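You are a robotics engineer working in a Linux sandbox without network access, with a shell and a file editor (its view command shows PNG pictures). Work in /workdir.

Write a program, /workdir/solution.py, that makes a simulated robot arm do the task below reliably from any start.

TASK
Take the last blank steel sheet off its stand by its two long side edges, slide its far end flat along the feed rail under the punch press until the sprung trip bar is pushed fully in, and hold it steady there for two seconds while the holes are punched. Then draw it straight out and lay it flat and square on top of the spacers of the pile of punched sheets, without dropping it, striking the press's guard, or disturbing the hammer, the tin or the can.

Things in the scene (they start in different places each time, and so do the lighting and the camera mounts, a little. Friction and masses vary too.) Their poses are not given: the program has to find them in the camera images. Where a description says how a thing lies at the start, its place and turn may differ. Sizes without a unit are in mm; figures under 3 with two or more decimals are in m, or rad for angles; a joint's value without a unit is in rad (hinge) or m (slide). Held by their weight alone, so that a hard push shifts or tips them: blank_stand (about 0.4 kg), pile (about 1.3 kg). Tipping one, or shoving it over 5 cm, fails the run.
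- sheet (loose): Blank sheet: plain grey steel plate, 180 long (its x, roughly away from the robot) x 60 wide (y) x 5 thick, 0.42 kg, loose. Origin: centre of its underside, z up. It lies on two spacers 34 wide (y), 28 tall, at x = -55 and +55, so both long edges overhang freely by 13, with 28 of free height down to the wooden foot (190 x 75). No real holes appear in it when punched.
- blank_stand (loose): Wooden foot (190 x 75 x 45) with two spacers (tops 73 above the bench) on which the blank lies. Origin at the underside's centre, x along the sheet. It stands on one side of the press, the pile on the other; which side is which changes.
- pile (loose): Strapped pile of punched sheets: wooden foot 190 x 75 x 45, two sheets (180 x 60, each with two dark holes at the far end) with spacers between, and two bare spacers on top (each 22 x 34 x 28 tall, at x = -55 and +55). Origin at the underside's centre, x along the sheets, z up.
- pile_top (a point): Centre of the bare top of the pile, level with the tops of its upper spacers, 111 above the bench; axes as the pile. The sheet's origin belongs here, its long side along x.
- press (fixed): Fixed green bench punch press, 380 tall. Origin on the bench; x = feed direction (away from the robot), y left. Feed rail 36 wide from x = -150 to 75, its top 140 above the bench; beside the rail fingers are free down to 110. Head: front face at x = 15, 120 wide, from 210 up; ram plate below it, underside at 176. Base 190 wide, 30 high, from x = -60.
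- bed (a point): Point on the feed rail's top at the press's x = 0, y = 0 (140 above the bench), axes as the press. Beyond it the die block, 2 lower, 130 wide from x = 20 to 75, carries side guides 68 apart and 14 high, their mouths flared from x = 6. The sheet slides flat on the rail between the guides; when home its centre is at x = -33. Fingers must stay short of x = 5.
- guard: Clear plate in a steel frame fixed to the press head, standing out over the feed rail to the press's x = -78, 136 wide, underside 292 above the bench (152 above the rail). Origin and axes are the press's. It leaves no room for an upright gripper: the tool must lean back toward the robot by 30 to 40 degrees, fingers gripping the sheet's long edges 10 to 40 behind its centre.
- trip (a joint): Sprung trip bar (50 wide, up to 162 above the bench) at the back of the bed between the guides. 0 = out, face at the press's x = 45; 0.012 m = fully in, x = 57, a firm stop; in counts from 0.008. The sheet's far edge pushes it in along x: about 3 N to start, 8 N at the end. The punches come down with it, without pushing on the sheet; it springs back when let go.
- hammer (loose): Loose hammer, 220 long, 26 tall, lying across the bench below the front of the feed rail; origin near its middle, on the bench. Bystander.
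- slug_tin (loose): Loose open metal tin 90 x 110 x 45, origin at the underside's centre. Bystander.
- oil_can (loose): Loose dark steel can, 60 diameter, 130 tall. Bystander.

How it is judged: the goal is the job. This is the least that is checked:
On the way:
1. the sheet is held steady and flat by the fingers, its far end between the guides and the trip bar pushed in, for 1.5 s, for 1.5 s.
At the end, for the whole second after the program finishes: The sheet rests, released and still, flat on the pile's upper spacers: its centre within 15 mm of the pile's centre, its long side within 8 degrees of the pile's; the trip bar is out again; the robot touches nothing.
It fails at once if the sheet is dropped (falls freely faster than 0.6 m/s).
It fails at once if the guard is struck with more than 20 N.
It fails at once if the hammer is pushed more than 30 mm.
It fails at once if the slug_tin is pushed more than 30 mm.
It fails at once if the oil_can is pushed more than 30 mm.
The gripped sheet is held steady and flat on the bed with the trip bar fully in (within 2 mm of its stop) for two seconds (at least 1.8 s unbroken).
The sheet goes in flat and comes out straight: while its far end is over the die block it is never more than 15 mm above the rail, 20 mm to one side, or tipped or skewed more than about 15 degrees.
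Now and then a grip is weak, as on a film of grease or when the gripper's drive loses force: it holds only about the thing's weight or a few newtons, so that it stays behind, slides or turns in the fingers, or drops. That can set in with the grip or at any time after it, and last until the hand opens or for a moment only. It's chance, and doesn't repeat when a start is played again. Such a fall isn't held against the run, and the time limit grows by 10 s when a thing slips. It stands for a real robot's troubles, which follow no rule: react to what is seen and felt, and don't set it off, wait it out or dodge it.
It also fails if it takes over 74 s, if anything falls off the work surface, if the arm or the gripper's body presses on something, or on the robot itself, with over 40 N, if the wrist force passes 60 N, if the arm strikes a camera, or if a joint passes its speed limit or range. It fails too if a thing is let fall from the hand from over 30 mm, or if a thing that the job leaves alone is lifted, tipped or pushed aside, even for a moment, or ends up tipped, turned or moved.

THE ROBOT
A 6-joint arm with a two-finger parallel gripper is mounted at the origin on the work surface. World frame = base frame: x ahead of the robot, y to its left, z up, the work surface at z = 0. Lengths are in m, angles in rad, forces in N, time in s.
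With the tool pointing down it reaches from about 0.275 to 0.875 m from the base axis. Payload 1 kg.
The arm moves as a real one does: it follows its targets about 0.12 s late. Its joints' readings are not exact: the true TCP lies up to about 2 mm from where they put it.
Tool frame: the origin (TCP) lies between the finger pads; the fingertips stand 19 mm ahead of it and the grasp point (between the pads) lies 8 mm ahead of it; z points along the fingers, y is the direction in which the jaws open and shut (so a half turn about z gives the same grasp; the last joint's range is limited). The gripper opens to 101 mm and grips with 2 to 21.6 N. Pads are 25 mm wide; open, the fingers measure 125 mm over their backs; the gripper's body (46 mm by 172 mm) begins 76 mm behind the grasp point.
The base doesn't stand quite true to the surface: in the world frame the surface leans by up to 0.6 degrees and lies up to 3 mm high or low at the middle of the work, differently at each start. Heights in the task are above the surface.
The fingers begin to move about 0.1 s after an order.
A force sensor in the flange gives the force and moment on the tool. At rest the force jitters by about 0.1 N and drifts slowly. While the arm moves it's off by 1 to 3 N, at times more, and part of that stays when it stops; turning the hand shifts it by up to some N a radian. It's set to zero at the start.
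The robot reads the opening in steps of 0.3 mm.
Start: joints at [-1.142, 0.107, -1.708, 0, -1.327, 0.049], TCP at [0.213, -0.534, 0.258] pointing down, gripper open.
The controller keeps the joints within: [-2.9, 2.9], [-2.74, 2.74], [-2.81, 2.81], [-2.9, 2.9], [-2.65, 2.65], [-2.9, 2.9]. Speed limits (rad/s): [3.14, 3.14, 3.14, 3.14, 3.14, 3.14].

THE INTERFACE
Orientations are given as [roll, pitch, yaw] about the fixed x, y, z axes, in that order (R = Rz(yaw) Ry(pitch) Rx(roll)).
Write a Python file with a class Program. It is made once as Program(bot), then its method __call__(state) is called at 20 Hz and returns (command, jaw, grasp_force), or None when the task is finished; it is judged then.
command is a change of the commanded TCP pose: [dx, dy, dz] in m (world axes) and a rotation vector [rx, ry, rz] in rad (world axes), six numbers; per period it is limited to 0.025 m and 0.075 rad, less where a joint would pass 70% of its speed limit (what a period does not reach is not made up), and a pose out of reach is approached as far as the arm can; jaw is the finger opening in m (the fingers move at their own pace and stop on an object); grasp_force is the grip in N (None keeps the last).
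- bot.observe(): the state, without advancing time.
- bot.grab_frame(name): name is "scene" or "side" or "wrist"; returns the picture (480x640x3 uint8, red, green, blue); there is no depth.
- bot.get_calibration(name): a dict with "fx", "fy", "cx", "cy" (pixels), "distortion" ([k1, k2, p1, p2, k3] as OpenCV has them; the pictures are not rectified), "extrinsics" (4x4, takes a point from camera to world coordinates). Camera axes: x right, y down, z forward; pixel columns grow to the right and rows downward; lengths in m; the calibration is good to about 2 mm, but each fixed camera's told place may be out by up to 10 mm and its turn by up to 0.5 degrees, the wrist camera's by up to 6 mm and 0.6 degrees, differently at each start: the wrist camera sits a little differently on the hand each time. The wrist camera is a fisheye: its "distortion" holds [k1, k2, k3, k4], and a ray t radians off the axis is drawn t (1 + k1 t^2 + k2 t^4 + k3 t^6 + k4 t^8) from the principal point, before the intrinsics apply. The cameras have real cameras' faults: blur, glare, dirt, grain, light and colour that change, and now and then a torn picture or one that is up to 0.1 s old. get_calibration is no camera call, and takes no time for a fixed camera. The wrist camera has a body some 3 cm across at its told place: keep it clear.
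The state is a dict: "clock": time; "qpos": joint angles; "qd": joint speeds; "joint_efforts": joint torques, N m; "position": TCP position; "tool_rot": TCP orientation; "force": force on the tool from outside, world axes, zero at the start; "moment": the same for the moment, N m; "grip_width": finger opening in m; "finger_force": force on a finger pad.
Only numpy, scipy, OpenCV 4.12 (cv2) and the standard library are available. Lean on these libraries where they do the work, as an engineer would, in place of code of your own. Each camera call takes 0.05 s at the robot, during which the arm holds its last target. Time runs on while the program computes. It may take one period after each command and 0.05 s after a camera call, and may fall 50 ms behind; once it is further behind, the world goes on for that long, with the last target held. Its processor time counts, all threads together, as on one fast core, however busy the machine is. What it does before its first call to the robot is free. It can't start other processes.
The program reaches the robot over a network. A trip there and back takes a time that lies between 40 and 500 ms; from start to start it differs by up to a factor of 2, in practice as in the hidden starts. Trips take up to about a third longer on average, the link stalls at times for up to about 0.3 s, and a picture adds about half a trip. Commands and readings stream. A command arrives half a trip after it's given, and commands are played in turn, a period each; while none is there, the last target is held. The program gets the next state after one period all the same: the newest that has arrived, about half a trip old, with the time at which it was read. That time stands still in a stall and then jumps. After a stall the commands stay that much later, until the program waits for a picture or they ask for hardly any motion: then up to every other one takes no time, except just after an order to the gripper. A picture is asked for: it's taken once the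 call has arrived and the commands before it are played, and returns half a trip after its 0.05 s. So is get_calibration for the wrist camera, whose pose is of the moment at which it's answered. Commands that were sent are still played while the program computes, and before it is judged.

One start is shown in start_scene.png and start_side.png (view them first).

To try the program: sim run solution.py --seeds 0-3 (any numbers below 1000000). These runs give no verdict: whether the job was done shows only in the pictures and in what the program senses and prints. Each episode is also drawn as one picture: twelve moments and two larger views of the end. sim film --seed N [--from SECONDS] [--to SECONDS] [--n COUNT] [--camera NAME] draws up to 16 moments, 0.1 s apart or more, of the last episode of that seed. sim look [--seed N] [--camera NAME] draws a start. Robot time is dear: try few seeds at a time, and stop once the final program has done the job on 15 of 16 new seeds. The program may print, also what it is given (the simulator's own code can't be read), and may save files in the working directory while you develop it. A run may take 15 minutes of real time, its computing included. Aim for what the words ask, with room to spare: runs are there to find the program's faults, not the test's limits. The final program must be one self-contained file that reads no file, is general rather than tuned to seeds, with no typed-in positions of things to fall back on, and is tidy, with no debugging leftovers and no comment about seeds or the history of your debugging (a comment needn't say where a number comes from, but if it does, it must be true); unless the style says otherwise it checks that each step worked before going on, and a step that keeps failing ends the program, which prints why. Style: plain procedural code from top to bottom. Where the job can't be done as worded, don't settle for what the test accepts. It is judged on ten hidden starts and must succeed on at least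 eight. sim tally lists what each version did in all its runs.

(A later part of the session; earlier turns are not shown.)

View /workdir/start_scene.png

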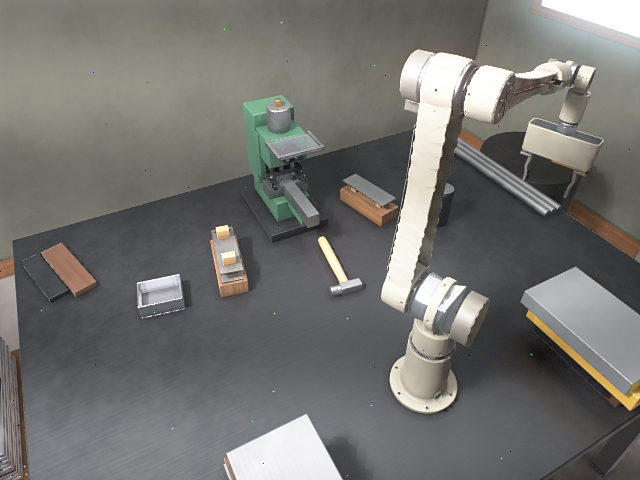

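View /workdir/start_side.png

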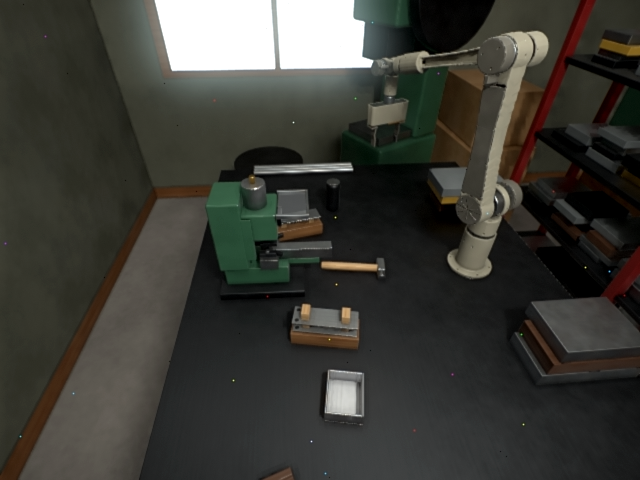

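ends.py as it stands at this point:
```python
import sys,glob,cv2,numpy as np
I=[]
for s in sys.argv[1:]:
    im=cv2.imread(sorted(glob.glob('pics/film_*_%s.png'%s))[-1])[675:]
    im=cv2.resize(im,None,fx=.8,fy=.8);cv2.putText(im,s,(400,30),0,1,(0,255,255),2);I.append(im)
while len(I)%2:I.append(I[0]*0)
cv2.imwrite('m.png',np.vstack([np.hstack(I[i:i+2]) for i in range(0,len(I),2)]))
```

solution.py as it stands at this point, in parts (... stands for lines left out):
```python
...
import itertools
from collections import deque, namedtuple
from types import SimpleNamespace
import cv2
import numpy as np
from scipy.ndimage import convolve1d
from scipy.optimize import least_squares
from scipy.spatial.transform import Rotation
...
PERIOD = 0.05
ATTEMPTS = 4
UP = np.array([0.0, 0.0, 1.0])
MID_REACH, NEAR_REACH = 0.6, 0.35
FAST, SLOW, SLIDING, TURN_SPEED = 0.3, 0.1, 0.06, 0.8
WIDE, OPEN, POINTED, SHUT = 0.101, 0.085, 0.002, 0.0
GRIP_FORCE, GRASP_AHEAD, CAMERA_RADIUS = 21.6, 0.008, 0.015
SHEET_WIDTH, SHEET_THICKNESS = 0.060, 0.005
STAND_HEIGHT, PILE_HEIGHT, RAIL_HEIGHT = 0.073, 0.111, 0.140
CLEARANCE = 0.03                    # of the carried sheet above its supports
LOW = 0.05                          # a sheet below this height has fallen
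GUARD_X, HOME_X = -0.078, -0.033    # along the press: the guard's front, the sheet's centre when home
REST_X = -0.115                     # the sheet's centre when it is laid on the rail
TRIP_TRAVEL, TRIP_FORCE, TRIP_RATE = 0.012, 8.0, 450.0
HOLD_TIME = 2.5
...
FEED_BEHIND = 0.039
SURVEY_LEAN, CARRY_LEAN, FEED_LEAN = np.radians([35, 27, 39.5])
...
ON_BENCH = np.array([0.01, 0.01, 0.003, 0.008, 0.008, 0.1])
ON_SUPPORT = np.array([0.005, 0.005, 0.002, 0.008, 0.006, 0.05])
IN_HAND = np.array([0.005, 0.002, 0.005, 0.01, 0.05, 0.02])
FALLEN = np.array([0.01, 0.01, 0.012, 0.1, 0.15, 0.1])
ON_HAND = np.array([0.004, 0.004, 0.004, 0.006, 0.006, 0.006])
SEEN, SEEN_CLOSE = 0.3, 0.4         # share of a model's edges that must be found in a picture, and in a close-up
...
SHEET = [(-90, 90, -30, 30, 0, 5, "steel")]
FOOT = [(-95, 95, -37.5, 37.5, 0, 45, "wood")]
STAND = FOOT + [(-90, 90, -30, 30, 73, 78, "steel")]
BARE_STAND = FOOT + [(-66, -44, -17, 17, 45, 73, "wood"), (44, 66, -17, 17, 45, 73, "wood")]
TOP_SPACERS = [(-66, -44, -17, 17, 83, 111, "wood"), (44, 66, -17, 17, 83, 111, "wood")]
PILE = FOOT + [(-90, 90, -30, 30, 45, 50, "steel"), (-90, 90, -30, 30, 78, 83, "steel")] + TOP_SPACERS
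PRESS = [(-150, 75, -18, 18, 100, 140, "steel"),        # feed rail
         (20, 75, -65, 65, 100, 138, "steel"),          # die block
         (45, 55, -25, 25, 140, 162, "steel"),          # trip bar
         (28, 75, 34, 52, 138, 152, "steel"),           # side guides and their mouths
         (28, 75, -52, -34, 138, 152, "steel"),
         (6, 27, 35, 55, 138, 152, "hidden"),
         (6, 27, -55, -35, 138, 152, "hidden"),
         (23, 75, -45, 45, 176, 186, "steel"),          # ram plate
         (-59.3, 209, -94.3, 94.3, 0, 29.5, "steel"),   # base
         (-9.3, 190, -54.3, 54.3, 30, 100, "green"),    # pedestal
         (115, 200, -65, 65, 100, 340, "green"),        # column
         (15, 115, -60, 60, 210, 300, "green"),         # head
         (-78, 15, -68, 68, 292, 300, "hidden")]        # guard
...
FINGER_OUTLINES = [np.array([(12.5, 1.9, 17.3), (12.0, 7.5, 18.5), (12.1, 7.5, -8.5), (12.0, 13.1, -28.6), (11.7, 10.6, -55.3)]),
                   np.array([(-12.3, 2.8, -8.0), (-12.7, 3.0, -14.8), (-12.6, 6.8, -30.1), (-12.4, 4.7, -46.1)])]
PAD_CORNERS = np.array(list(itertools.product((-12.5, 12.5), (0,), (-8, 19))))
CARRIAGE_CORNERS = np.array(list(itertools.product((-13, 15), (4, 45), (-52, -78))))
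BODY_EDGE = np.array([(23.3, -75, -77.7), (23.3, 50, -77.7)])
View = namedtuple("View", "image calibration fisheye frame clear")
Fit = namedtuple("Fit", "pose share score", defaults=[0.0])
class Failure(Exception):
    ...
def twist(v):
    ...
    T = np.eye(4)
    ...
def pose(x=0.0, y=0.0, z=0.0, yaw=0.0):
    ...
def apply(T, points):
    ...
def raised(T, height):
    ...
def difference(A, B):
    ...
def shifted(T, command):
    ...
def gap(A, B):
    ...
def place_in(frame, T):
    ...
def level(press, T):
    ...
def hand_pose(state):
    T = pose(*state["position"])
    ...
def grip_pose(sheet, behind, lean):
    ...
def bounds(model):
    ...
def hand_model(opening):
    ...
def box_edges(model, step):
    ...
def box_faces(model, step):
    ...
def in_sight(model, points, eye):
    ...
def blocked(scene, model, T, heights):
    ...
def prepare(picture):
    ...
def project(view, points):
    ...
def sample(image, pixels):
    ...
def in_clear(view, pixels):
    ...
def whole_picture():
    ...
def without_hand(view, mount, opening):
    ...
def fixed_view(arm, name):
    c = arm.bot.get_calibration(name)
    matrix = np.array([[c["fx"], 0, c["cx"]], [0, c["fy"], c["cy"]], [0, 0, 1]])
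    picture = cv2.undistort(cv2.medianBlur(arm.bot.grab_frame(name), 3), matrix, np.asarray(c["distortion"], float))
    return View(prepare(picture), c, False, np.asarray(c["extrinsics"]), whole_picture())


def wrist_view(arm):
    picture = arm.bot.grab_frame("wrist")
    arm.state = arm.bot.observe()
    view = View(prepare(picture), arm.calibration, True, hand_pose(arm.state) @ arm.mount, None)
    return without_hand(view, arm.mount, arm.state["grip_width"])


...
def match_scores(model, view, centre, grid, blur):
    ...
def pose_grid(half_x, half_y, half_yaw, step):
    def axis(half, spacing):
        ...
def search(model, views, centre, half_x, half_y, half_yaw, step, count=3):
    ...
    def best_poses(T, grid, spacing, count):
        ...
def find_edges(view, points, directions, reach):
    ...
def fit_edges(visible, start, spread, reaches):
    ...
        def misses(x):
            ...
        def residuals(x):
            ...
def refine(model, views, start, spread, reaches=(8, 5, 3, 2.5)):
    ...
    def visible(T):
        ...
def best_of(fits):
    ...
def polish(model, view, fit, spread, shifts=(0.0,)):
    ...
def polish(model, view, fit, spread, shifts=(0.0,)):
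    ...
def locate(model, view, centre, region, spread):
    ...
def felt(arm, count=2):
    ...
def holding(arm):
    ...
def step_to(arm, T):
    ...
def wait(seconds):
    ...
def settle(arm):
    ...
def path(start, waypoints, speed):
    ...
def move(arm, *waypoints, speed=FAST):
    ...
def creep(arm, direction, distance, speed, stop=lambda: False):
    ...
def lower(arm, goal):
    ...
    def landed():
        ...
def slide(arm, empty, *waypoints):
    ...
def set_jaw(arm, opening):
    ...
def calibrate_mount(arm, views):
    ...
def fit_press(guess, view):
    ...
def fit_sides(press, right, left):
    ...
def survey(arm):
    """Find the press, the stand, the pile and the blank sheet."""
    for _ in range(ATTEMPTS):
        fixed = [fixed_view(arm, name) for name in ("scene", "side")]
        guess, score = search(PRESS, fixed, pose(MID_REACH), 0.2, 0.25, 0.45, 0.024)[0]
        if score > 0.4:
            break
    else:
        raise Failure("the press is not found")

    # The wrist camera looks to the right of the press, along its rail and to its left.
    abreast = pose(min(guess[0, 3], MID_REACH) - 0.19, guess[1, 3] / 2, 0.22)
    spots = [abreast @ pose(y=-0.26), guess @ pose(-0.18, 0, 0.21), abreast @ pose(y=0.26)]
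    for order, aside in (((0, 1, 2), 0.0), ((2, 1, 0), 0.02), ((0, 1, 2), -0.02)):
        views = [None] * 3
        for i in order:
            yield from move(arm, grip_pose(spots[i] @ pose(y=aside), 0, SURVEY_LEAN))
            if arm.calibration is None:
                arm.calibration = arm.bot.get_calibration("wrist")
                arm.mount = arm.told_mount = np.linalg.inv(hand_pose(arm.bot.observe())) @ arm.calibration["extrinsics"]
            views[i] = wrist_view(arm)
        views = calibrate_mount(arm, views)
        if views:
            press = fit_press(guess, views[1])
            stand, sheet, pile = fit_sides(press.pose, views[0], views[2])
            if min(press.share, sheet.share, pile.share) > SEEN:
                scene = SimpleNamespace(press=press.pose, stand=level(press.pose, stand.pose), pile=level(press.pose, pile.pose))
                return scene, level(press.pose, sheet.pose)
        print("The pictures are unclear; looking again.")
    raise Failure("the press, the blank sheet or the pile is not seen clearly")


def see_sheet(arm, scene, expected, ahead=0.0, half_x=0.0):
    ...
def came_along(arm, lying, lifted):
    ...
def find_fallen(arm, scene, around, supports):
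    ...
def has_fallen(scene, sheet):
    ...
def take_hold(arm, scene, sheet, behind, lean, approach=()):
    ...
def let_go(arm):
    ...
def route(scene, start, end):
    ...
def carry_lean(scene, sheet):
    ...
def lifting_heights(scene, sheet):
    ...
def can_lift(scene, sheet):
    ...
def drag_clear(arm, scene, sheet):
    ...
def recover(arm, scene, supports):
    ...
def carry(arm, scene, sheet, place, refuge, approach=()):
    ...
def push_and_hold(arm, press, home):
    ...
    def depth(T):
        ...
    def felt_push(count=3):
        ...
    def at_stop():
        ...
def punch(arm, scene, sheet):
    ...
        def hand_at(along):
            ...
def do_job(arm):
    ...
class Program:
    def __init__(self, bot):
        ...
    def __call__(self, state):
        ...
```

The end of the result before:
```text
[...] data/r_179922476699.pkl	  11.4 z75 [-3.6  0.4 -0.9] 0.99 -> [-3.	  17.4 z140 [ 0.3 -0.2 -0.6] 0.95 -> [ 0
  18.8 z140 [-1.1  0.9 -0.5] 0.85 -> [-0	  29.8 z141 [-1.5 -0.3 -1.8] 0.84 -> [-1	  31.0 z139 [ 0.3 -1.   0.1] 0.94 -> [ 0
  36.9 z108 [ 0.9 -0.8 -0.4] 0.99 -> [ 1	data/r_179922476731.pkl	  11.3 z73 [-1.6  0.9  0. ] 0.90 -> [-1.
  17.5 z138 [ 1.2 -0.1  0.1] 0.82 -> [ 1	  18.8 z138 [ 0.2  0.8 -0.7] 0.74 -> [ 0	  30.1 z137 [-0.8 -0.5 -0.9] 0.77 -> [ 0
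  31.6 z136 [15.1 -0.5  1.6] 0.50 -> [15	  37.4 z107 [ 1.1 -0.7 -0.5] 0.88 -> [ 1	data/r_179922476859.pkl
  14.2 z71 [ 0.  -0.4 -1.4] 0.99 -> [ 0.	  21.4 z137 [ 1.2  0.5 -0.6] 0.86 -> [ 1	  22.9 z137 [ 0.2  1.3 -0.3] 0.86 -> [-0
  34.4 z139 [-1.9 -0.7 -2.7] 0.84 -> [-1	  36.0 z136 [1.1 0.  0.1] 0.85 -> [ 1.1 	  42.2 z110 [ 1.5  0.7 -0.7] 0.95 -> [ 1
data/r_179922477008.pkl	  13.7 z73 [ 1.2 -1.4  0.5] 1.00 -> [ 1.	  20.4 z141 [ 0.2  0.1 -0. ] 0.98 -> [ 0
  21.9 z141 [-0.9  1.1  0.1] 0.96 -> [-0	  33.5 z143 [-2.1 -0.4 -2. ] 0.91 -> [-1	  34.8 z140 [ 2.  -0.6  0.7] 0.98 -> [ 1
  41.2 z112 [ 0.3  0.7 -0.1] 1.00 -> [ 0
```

```bash
cd /workdir && python3 - <<'E'
s=open('src.py').read()
def rep(a,b):
    global s
    assert s.count(a)==1,a
    s=s.replace(a,b)
rep('''View = namedtuple("View", "image unveiled calibration fisheye frame clear")''','''View = namedtuple("View", "image search_image calibration fisheye frame clear")''')
rep("view.unveiled","view.search_image")
rep('''def wrist_view(arm):
''','''def wrist_view(arm, distant=False):
    """Glare is taken out of distant views only: in a close-up the sheet itself would pass for a veil."""
''')
rep("    view = View(prepare(picture), prepare(without_glare(picture)), arm.calibration, True,","    image = prepare(picture)\n    search_image = prepare(without_glare(picture)) if distant else image\n    view = View(image, search_image, arm.calibration, True,")
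rep("views[i] = wrist_view(arm)","views[i] = wrist_view(arm, distant=True)")
open('src.py','w').write(s)
E
grep -vE '^\s*log\(' src.py > solution.py && python3 -m pyflakes solution.py; sed -n '/^def fit_sides/,/^def survey/p' solution.py; sim run solution.py --seeds 200 | grep -v drawn; sim run solution.py --seeds 300-303 | grep -v drawn; python3 ends.py 200 300 301 302 303
```

View /workdir/m.png

```text
def fit_sides(press, right, left):
    """Fits of the stand, the sheet on it and the pile. The pile is on the side that shows bare spacers."""
    stands, piles, spacers = [], [], []
    for sign, view in ((-1, right), (1, left)):
        inner, outer = press[1, 3] + sign * 0.16, sign * 0.42
        centre = pose(view.frame[0, 3] + 0.17, (inner + outer) / 2, press[2, 3])
        region = (0.13, abs(outer - inner) / 2, 0.4, 0.012, 5)
        found = [locate(model, view, centre, region, ON_BENCH) for model in (STAND, PILE)]
        for fits, model in ((stands, STAND), (piles, PILE)):    # the two are alike, so either's place is a start for both
            fits.append(best_of(refine(model, [view], fit.pose, ON_BENCH)._replace(score=fit.score) for fit in found))
        spacers.append(match_scores(TOP_SPACERS, view, piles[-1].pose, np.zeros((1, 3)), 0.002)[0])
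    side = int(np.argmin(spacers))
    stand_view, pile_view = (left, right) if side else (right, left)
    stand, pile = stands[side], polish(PILE, pile_view, piles[1 - side], ON_BENCH, (0, -0.002, 0.002))

    # The picture tells the sheet's distance poorly: start where the line of sight meets the height it must have.
    on_stand = level(press, stand.pose) @ pose(z=STAND_HEIGHT)
    sight = on_stand[:3, 3] - stand_view.frame[:3, 3]
    on_stand = pose(*sight * (press[2, 3] + STAND_HEIGHT - on_stand[2, 3]) / sight[2]) @ on_stand
    sheets = [Fit(on_stand, 0.0), locate(SHEET, stand_view, on_stand, (0.012, 0.008, 0.08, 0.004), ON_SUPPORT)]
    return stand, best_of(polish(SHEET, stand_view, sheet, ON_SUPPORT) for sheet in sheets), pile


def survey(arm):
seed 200: ran (41.32 s, 4.47 s of it while the program computed)
  peaks (forces smoothed over 0.04 s; joint_speed as a share of its limit): {'wrist_N': 22.59, 'joint_speed': 0.65}
  printed:
    Done: the sheet is punched and lies on the pile.
1 run
seed 300: ran (43.46 s, 5.06 s of it while the program computed)
  peaks (forces smoothed over 0.04 s; joint_speed as a share of its limit): {'wrist_N': 19.24, 'joint_speed': 0.57}
  printed:
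    Done: the sheet is punched and lies on the pile.
seed 301: ran (43.77 s, 3.72 s of it while the program computed)
  peaks (forces smoothed over 0.04 s; joint_speed as a share of its limit): {'wrist_N': 20.15, 'joint_speed': 0.61}
  printed:
    Done: the sheet is punched and lies on the pile.
seed 302: ran (43.02 s, 3.82 s of it while the program computed)
  peaks (forces smoothed over 0.04 s; joint_speed as a share of its limit): {'wrist_N': 20.22, 'joint_speed': 0.43}
  printed:
    Done: the sheet is punched and lies on the pile.
seed 303: ran (45.23 s, 4.36 s of it while the program computed)
  peaks (forces smoothed over 0.04 s; joint_speed as a share of its limit): {'wrist_N': 21.45, 'joint_speed': 0.59}
  printed:
    The sheet slipped on lifting; gripping again.
    Done: the sheet is punched and lies on the pile.
4 run
```

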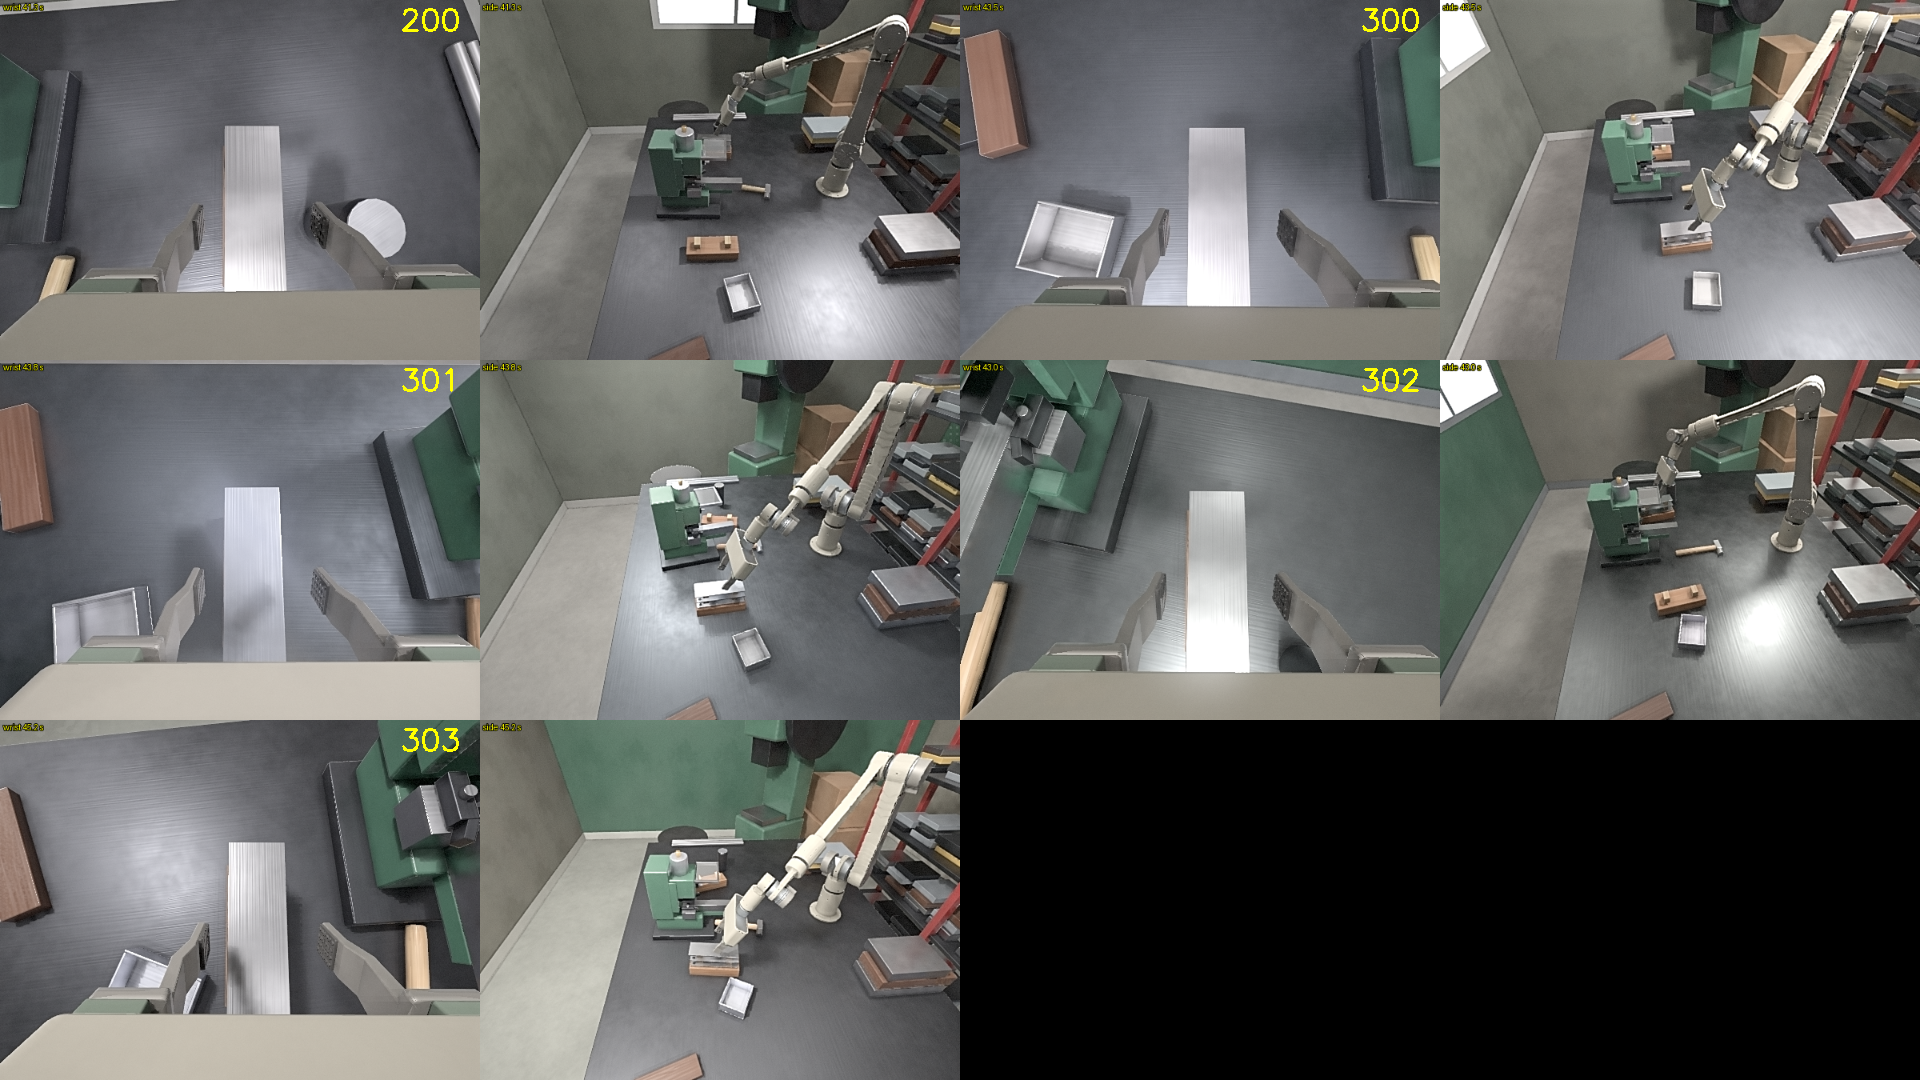

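```bash
cd /workdir && sim run solution.py --seeds 304-309 | grep -v drawn; python3 ends.py 304 305 306 307 308 309
```

View /workdir/m.png

```text
seed 304: ran (38.99 s, 3.08 s of it while the program computed)
  peaks (forces smoothed over 0.04 s; joint_speed as a share of its limit): {'wrist_N': 20.42, 'joint_speed': 0.59}
  printed:
    Done: the sheet is punched and lies on the pile.
seed 305: ran (43.96 s, 3.57 s of it while the program computed)
  peaks (forces smoothed over 0.04 s; joint_speed as a share of its limit): {'wrist_N': 19.54, 'joint_speed': 0.5}
  printed:
    Done: the sheet is punched and lies on the pile.
seed 306: ran (40.0 s, 3.27 s of it while the program computed)
  peaks (forces smoothed over 0.04 s; joint_speed as a share of its limit): {'wrist_N': 20.29, 'joint_speed': 0.55}
  printed:
    Done: the sheet is punched and lies on the pile.
seed 307: ran (43.31 s, 3.32 s of it while the program computed)
  peaks (forces smoothed over 0.04 s; joint_speed as a share of its limit): {'wrist_N': 19.11, 'joint_speed': 0.49}
  printed:
    Done: the sheet is punched and lies on the pile.
seed 308: ran (45.16 s, 3.31 s of it while the program computed)
  peaks (forces smoothed over 0.04 s; joint_speed as a share of its limit): {'wrist_N': 22.25, 'joint_speed': 0.56}
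  printed:
    The sheet slipped on lifting; gripping again.
    Done: the sheet is punched and lies on the pile.
seed 309: ran (39.97 s, 2.38 s of it while the program computed)
  peaks (forces smoothed over 0.04 s; joint_speed as a share of its limit): {'wrist_N': 20.63, 'joint_speed': 0.57}
  printed:
    Done: the sheet is punched and lies on the pile.
6 run
```

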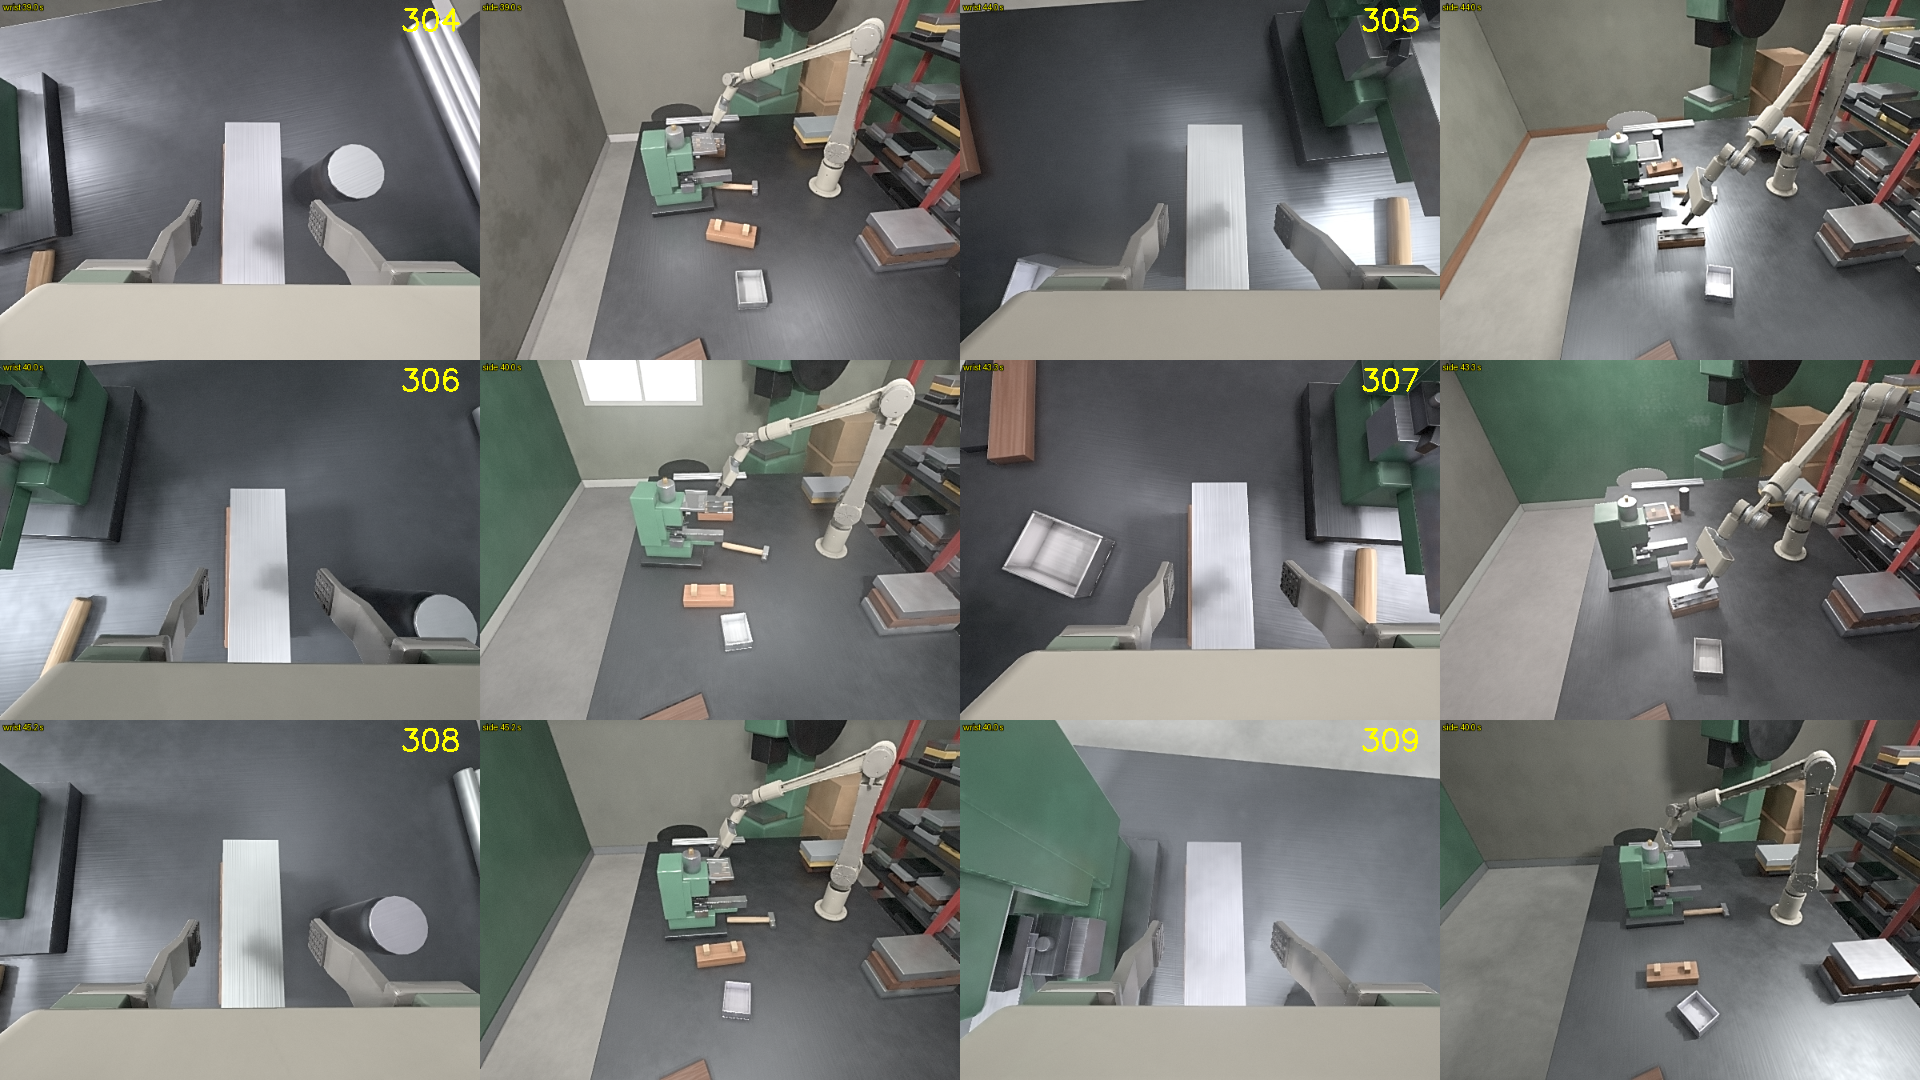

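```bash
cd /workdir && sim film --seed 309 --from 33 --to 40 --n 12 --camera wrist; sim run solution.py --seeds 310-315 | grep -v drawn; python3 ends.py 310 311 312 313 314 315; sim tally | tail -14; ls pics/part*309*
```

View /workdir/m.png

```text
picture: /workdir/pics/part_4_309.png
seed 310: ran (41.97 s, 3.7 s of it while the program computed)
  peaks (forces smoothed over 0.04 s; joint_speed as a share of its limit): {'wrist_N': 23.47, 'joint_speed': 0.52}
  printed:
    Done: the sheet is punched and lies on the pile.
seed 311: ran (40.13 s, 3.83 s of it while the program computed)
  peaks (forces smoothed over 0.04 s; joint_speed as a share of its limit): {'wrist_N': 17.85, 'joint_speed': 0.54}
  printed:
    Done: the sheet is punched and lies on the pile.
seed 312: ran (43.7 s, 3.54 s of it while the program computed)
  peaks (forces smoothed over 0.04 s; joint_speed as a share of its limit): {'wrist_N': 18.46, 'joint_speed': 0.58}
  printed:
    Done: the sheet is punched and lies on the pile.
seed 313: ran (42.85 s, 3.56 s of it while the program computed)
  peaks (forces smoothed over 0.04 s; joint_speed as a share of its limit): {'wrist_N': 20.51, 'joint_speed': 0.5}
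  printed:
    Done: the sheet is punched and lies on the pile.
seed 314: ran (38.03 s, 2.48 s of it while the program computed)
  peaks (forces smoothed over 0.04 s; joint_speed as a share of its limit): {'wrist_N': 19.54, 'joint_speed': 0.56}
  printed:
    Done: the sheet is punched and lies on the pile.
seed 315: ran (42.06 s, 3.24 s of it while the program computed)
  peaks (forces smoothed over 0.04 s; joint_speed as a share of its limit): {'wrist_N': 19.59, 'joint_speed': 0.42}
  printed:
    Done: the sheet is punched and lies on the pile.
6 run
versions 1-12: 33 runs
version 13, fault.py: 1 runs, on seeds 4; peak wrist force 20 N, highest fall 94 mm, largest shift of a thing to be left alone 0 mm
version 14, fault.py: 1 runs, on seeds 4; peak wrist force 20 N, highest fall 0 mm, largest shift of a thing to be left alone 0 mm
version 15, fault.py: 1 runs, on seeds 5; peak wrist force 22 N, highest fall 98 mm, largest shift of a thing to be left alone 1 mm
version 16, fault.py: 1 runs, on seeds 4; peak wrist force 23 N, highest fall 93 mm, largest shift of a thing to be left alone 0 mm
version 17, fault.py: 1 runs, on seeds 5; peak wrist force 22 N, highest fall 4 mm, largest shift of a thing to be left alone 0 mm
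version 18, try.py: 4 runs, on seeds 16-19; peak wrist force 22 N, highest fall 0 mm, largest shift of a thing to be left alone 0 mm
version 19, solution.py: 8 runs, on seeds 100-107; peak wrist force 23 N, highest fall 0 mm, largest shift of a thing to be left alone 0 mm
version 20, try.py: 1 runs, on seeds 107; peak wrist force 21 N, highest fall 0 mm, largest shift of a thing to be left alone 0 mm
version 21, try.py: 3 runs, on seeds 0,19,107; peak wrist force 23 N, highest fall 0 mm, largest shift of a thing to be left alone 0 mm
version 22, solution.py: 4 runs, on seeds 200-203; peak wrist force 22 N, highest fall 0 mm, largest shift of a thing to be left alone 0 mm
version 23, surv.py: 1 runs, on seeds 200; peak wrist force 2 N, highest fall 0 mm, largest shift of a thing to be left alone 0 mm
version 24, solution.py as it stands: 17 runs, on seeds 200,300-315; peak wrist force 24 N, highest fall 0 mm, largest shift of a thing to be left alone 0 mm
pics/part_4_309.png
```

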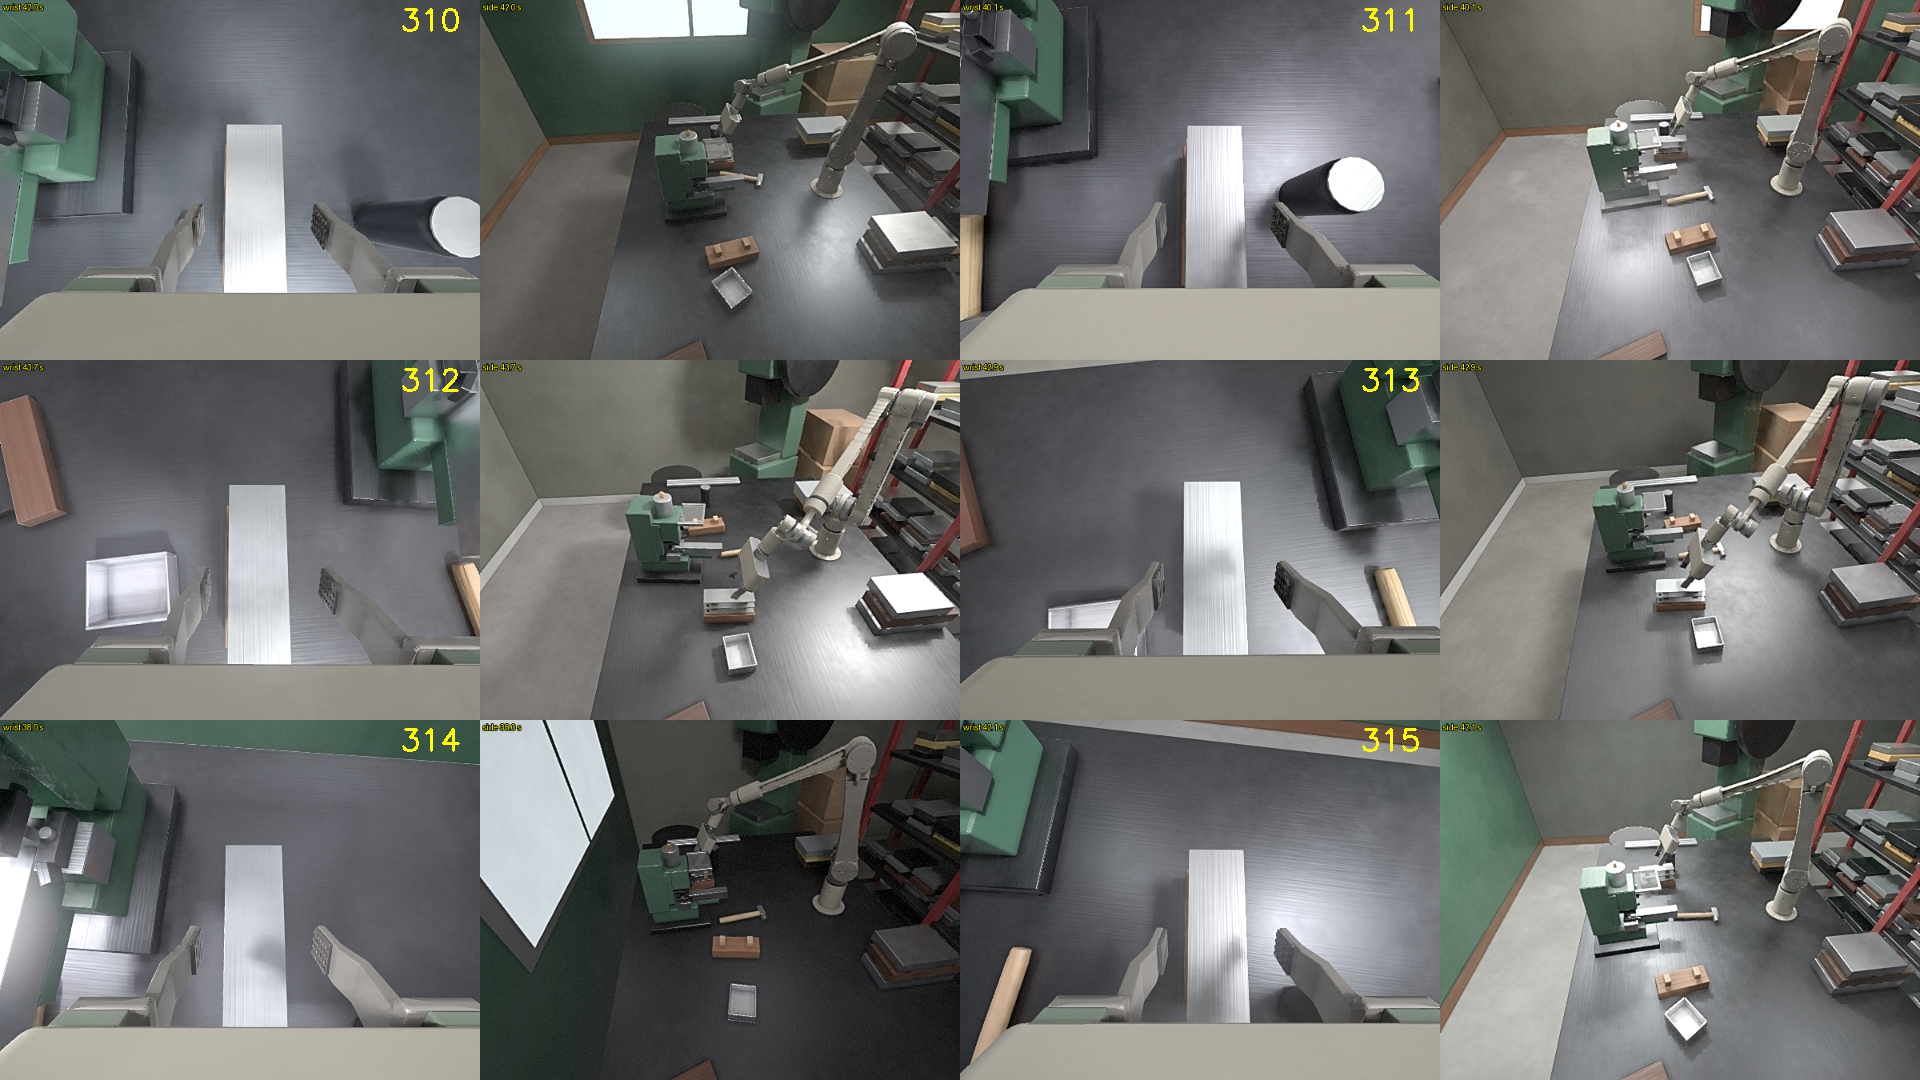

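View /workdir/pics/part_4_309.png

```bash
cd /workdir && grep -nE 'seed|debug|open\(|pickle|^\s*log\(' solution.py; grep -n '#' solution.py | grep -v -- '-----' | cut -c1-190; grep -n '^import\|^from' solution.py; wc -l solution.py
```

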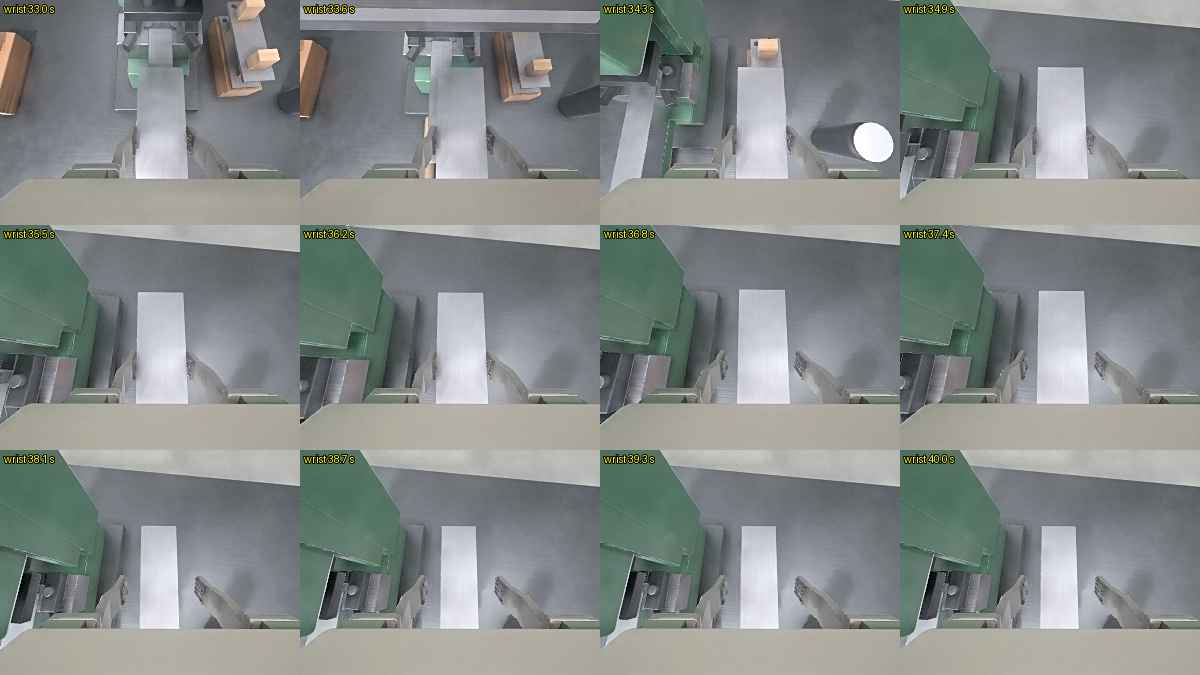

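```text
28:CLEARANCE = 0.03                    # of the carried sheet above its supports
29:LOW = 0.05                          # a sheet below this height has fallen
30:GUARD_X, HOME_X = -0.078, -0.033    # along the press: the guard's front, the sheet's centre when home
31:REST_X = -0.115                     # the sheet's centre when it is laid on the rail
34:# The wrist camera rides at the guard's height: only a grip well back and well leant keeps it in front.
38:# How far a fitted pose (x, y, z and the turns about them) is expected to lie from its first guess.
44:SEEN, SEEN_CLOSE = 0.3, 0.4         # share of a model's edges that must be found in a picture, and in a close-up
47:# A model is a list of boxes (x0, x1, y0, y1, z0, z1, material); "hidden" ones only cover what is behind them.
54:PRESS = [(-150, 75, -18, 18, 100, 140, "steel"),        # feed rail
55:         (20, 75, -65, 65, 100, 138, "steel"),          # die block
56:         (45, 55, -25, 25, 140, 162, "steel"),          # trip bar
57:         (28, 75, 34, 52, 138, 152, "steel"),           # side guides and their mouths
61:         (23, 75, -45, 45, 176, 186, "steel"),          # ram plate
62:         (-59.3, 209, -94.3, 94.3, 0, 29.5, "steel"),   # base
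63:         (-9.3, 190, -54.3, 54.3, 30, 100, "green"),    # pedestal
64:         (115, 200, -65, 65, 100, 340, "green"),        # column
65:         (15, 115, -60, 60, 210, 300, "green"),         # head
66:         (-78, 15, -68, 68, 292, 300, "hidden")]        # guard
68:# The hand's outline as the wrist camera sees it, in the tool frame; a finger's y counts from its pad.
358:    # Brushed steel is noisy across its grain only, so upright and lying edges each get their own noise level.
493:        arm.target = hand_pose(arm.state)    # the controller drops motion that is too fast for a joint
559:    # The hand shows at the same pixels in every view, so the views are stacked as channels of one.
560:    # The fitted frame is the told camera frame as the true camera sees it.
592:        for fits, model in ((stands, STAND), (piles, PILE)):    # the two are alike, so either's place is a start for both
599:    # The picture tells the sheet's distance poorly: start where the line of sight meets the height it must have.
617:    # The wrist camera looks to the right of the press, along its rail and to its left.
644:        if half_x:    # the die block's front edge can pass for the sheet's far end, so the expected place is favoured
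675:        view = views[int((y > 0) == (abs(y) < 0.12))]    # the one less blocked by the rail, or by the stand or pile
698:        seen = see_sheet(arm, scene, sheet)    # over the die block the sheet's far end may not show
703:        if hover:    # the fingertips meet the bench before the pads are level with the sheet
826:    # The arm is soft, so its target must go a little past home, but never so far that the camera meets the guard.
835:    # Leaning hard on the stop makes the arm chatter: ease off until it stands quietly.
858:        # Seen from where the hand now is, the press is free of the errors in the arm's readings.
871:        # A sheet that has slid back in the fingers is not drawn all the way: it could tip off the rail's end.
878:        if sheet is None:    # from further back its near end shows against the bench
8:import itertools
9:from collections import deque, namedtuple
10:from types import SimpleNamespace
12:import cv2
13:import numpy as np
14:from scipy.ndimage import convolve1d
15:from scipy.optimize import least_squares
16:from scipy.spatial.transform import Rotation
932 solution.py
```

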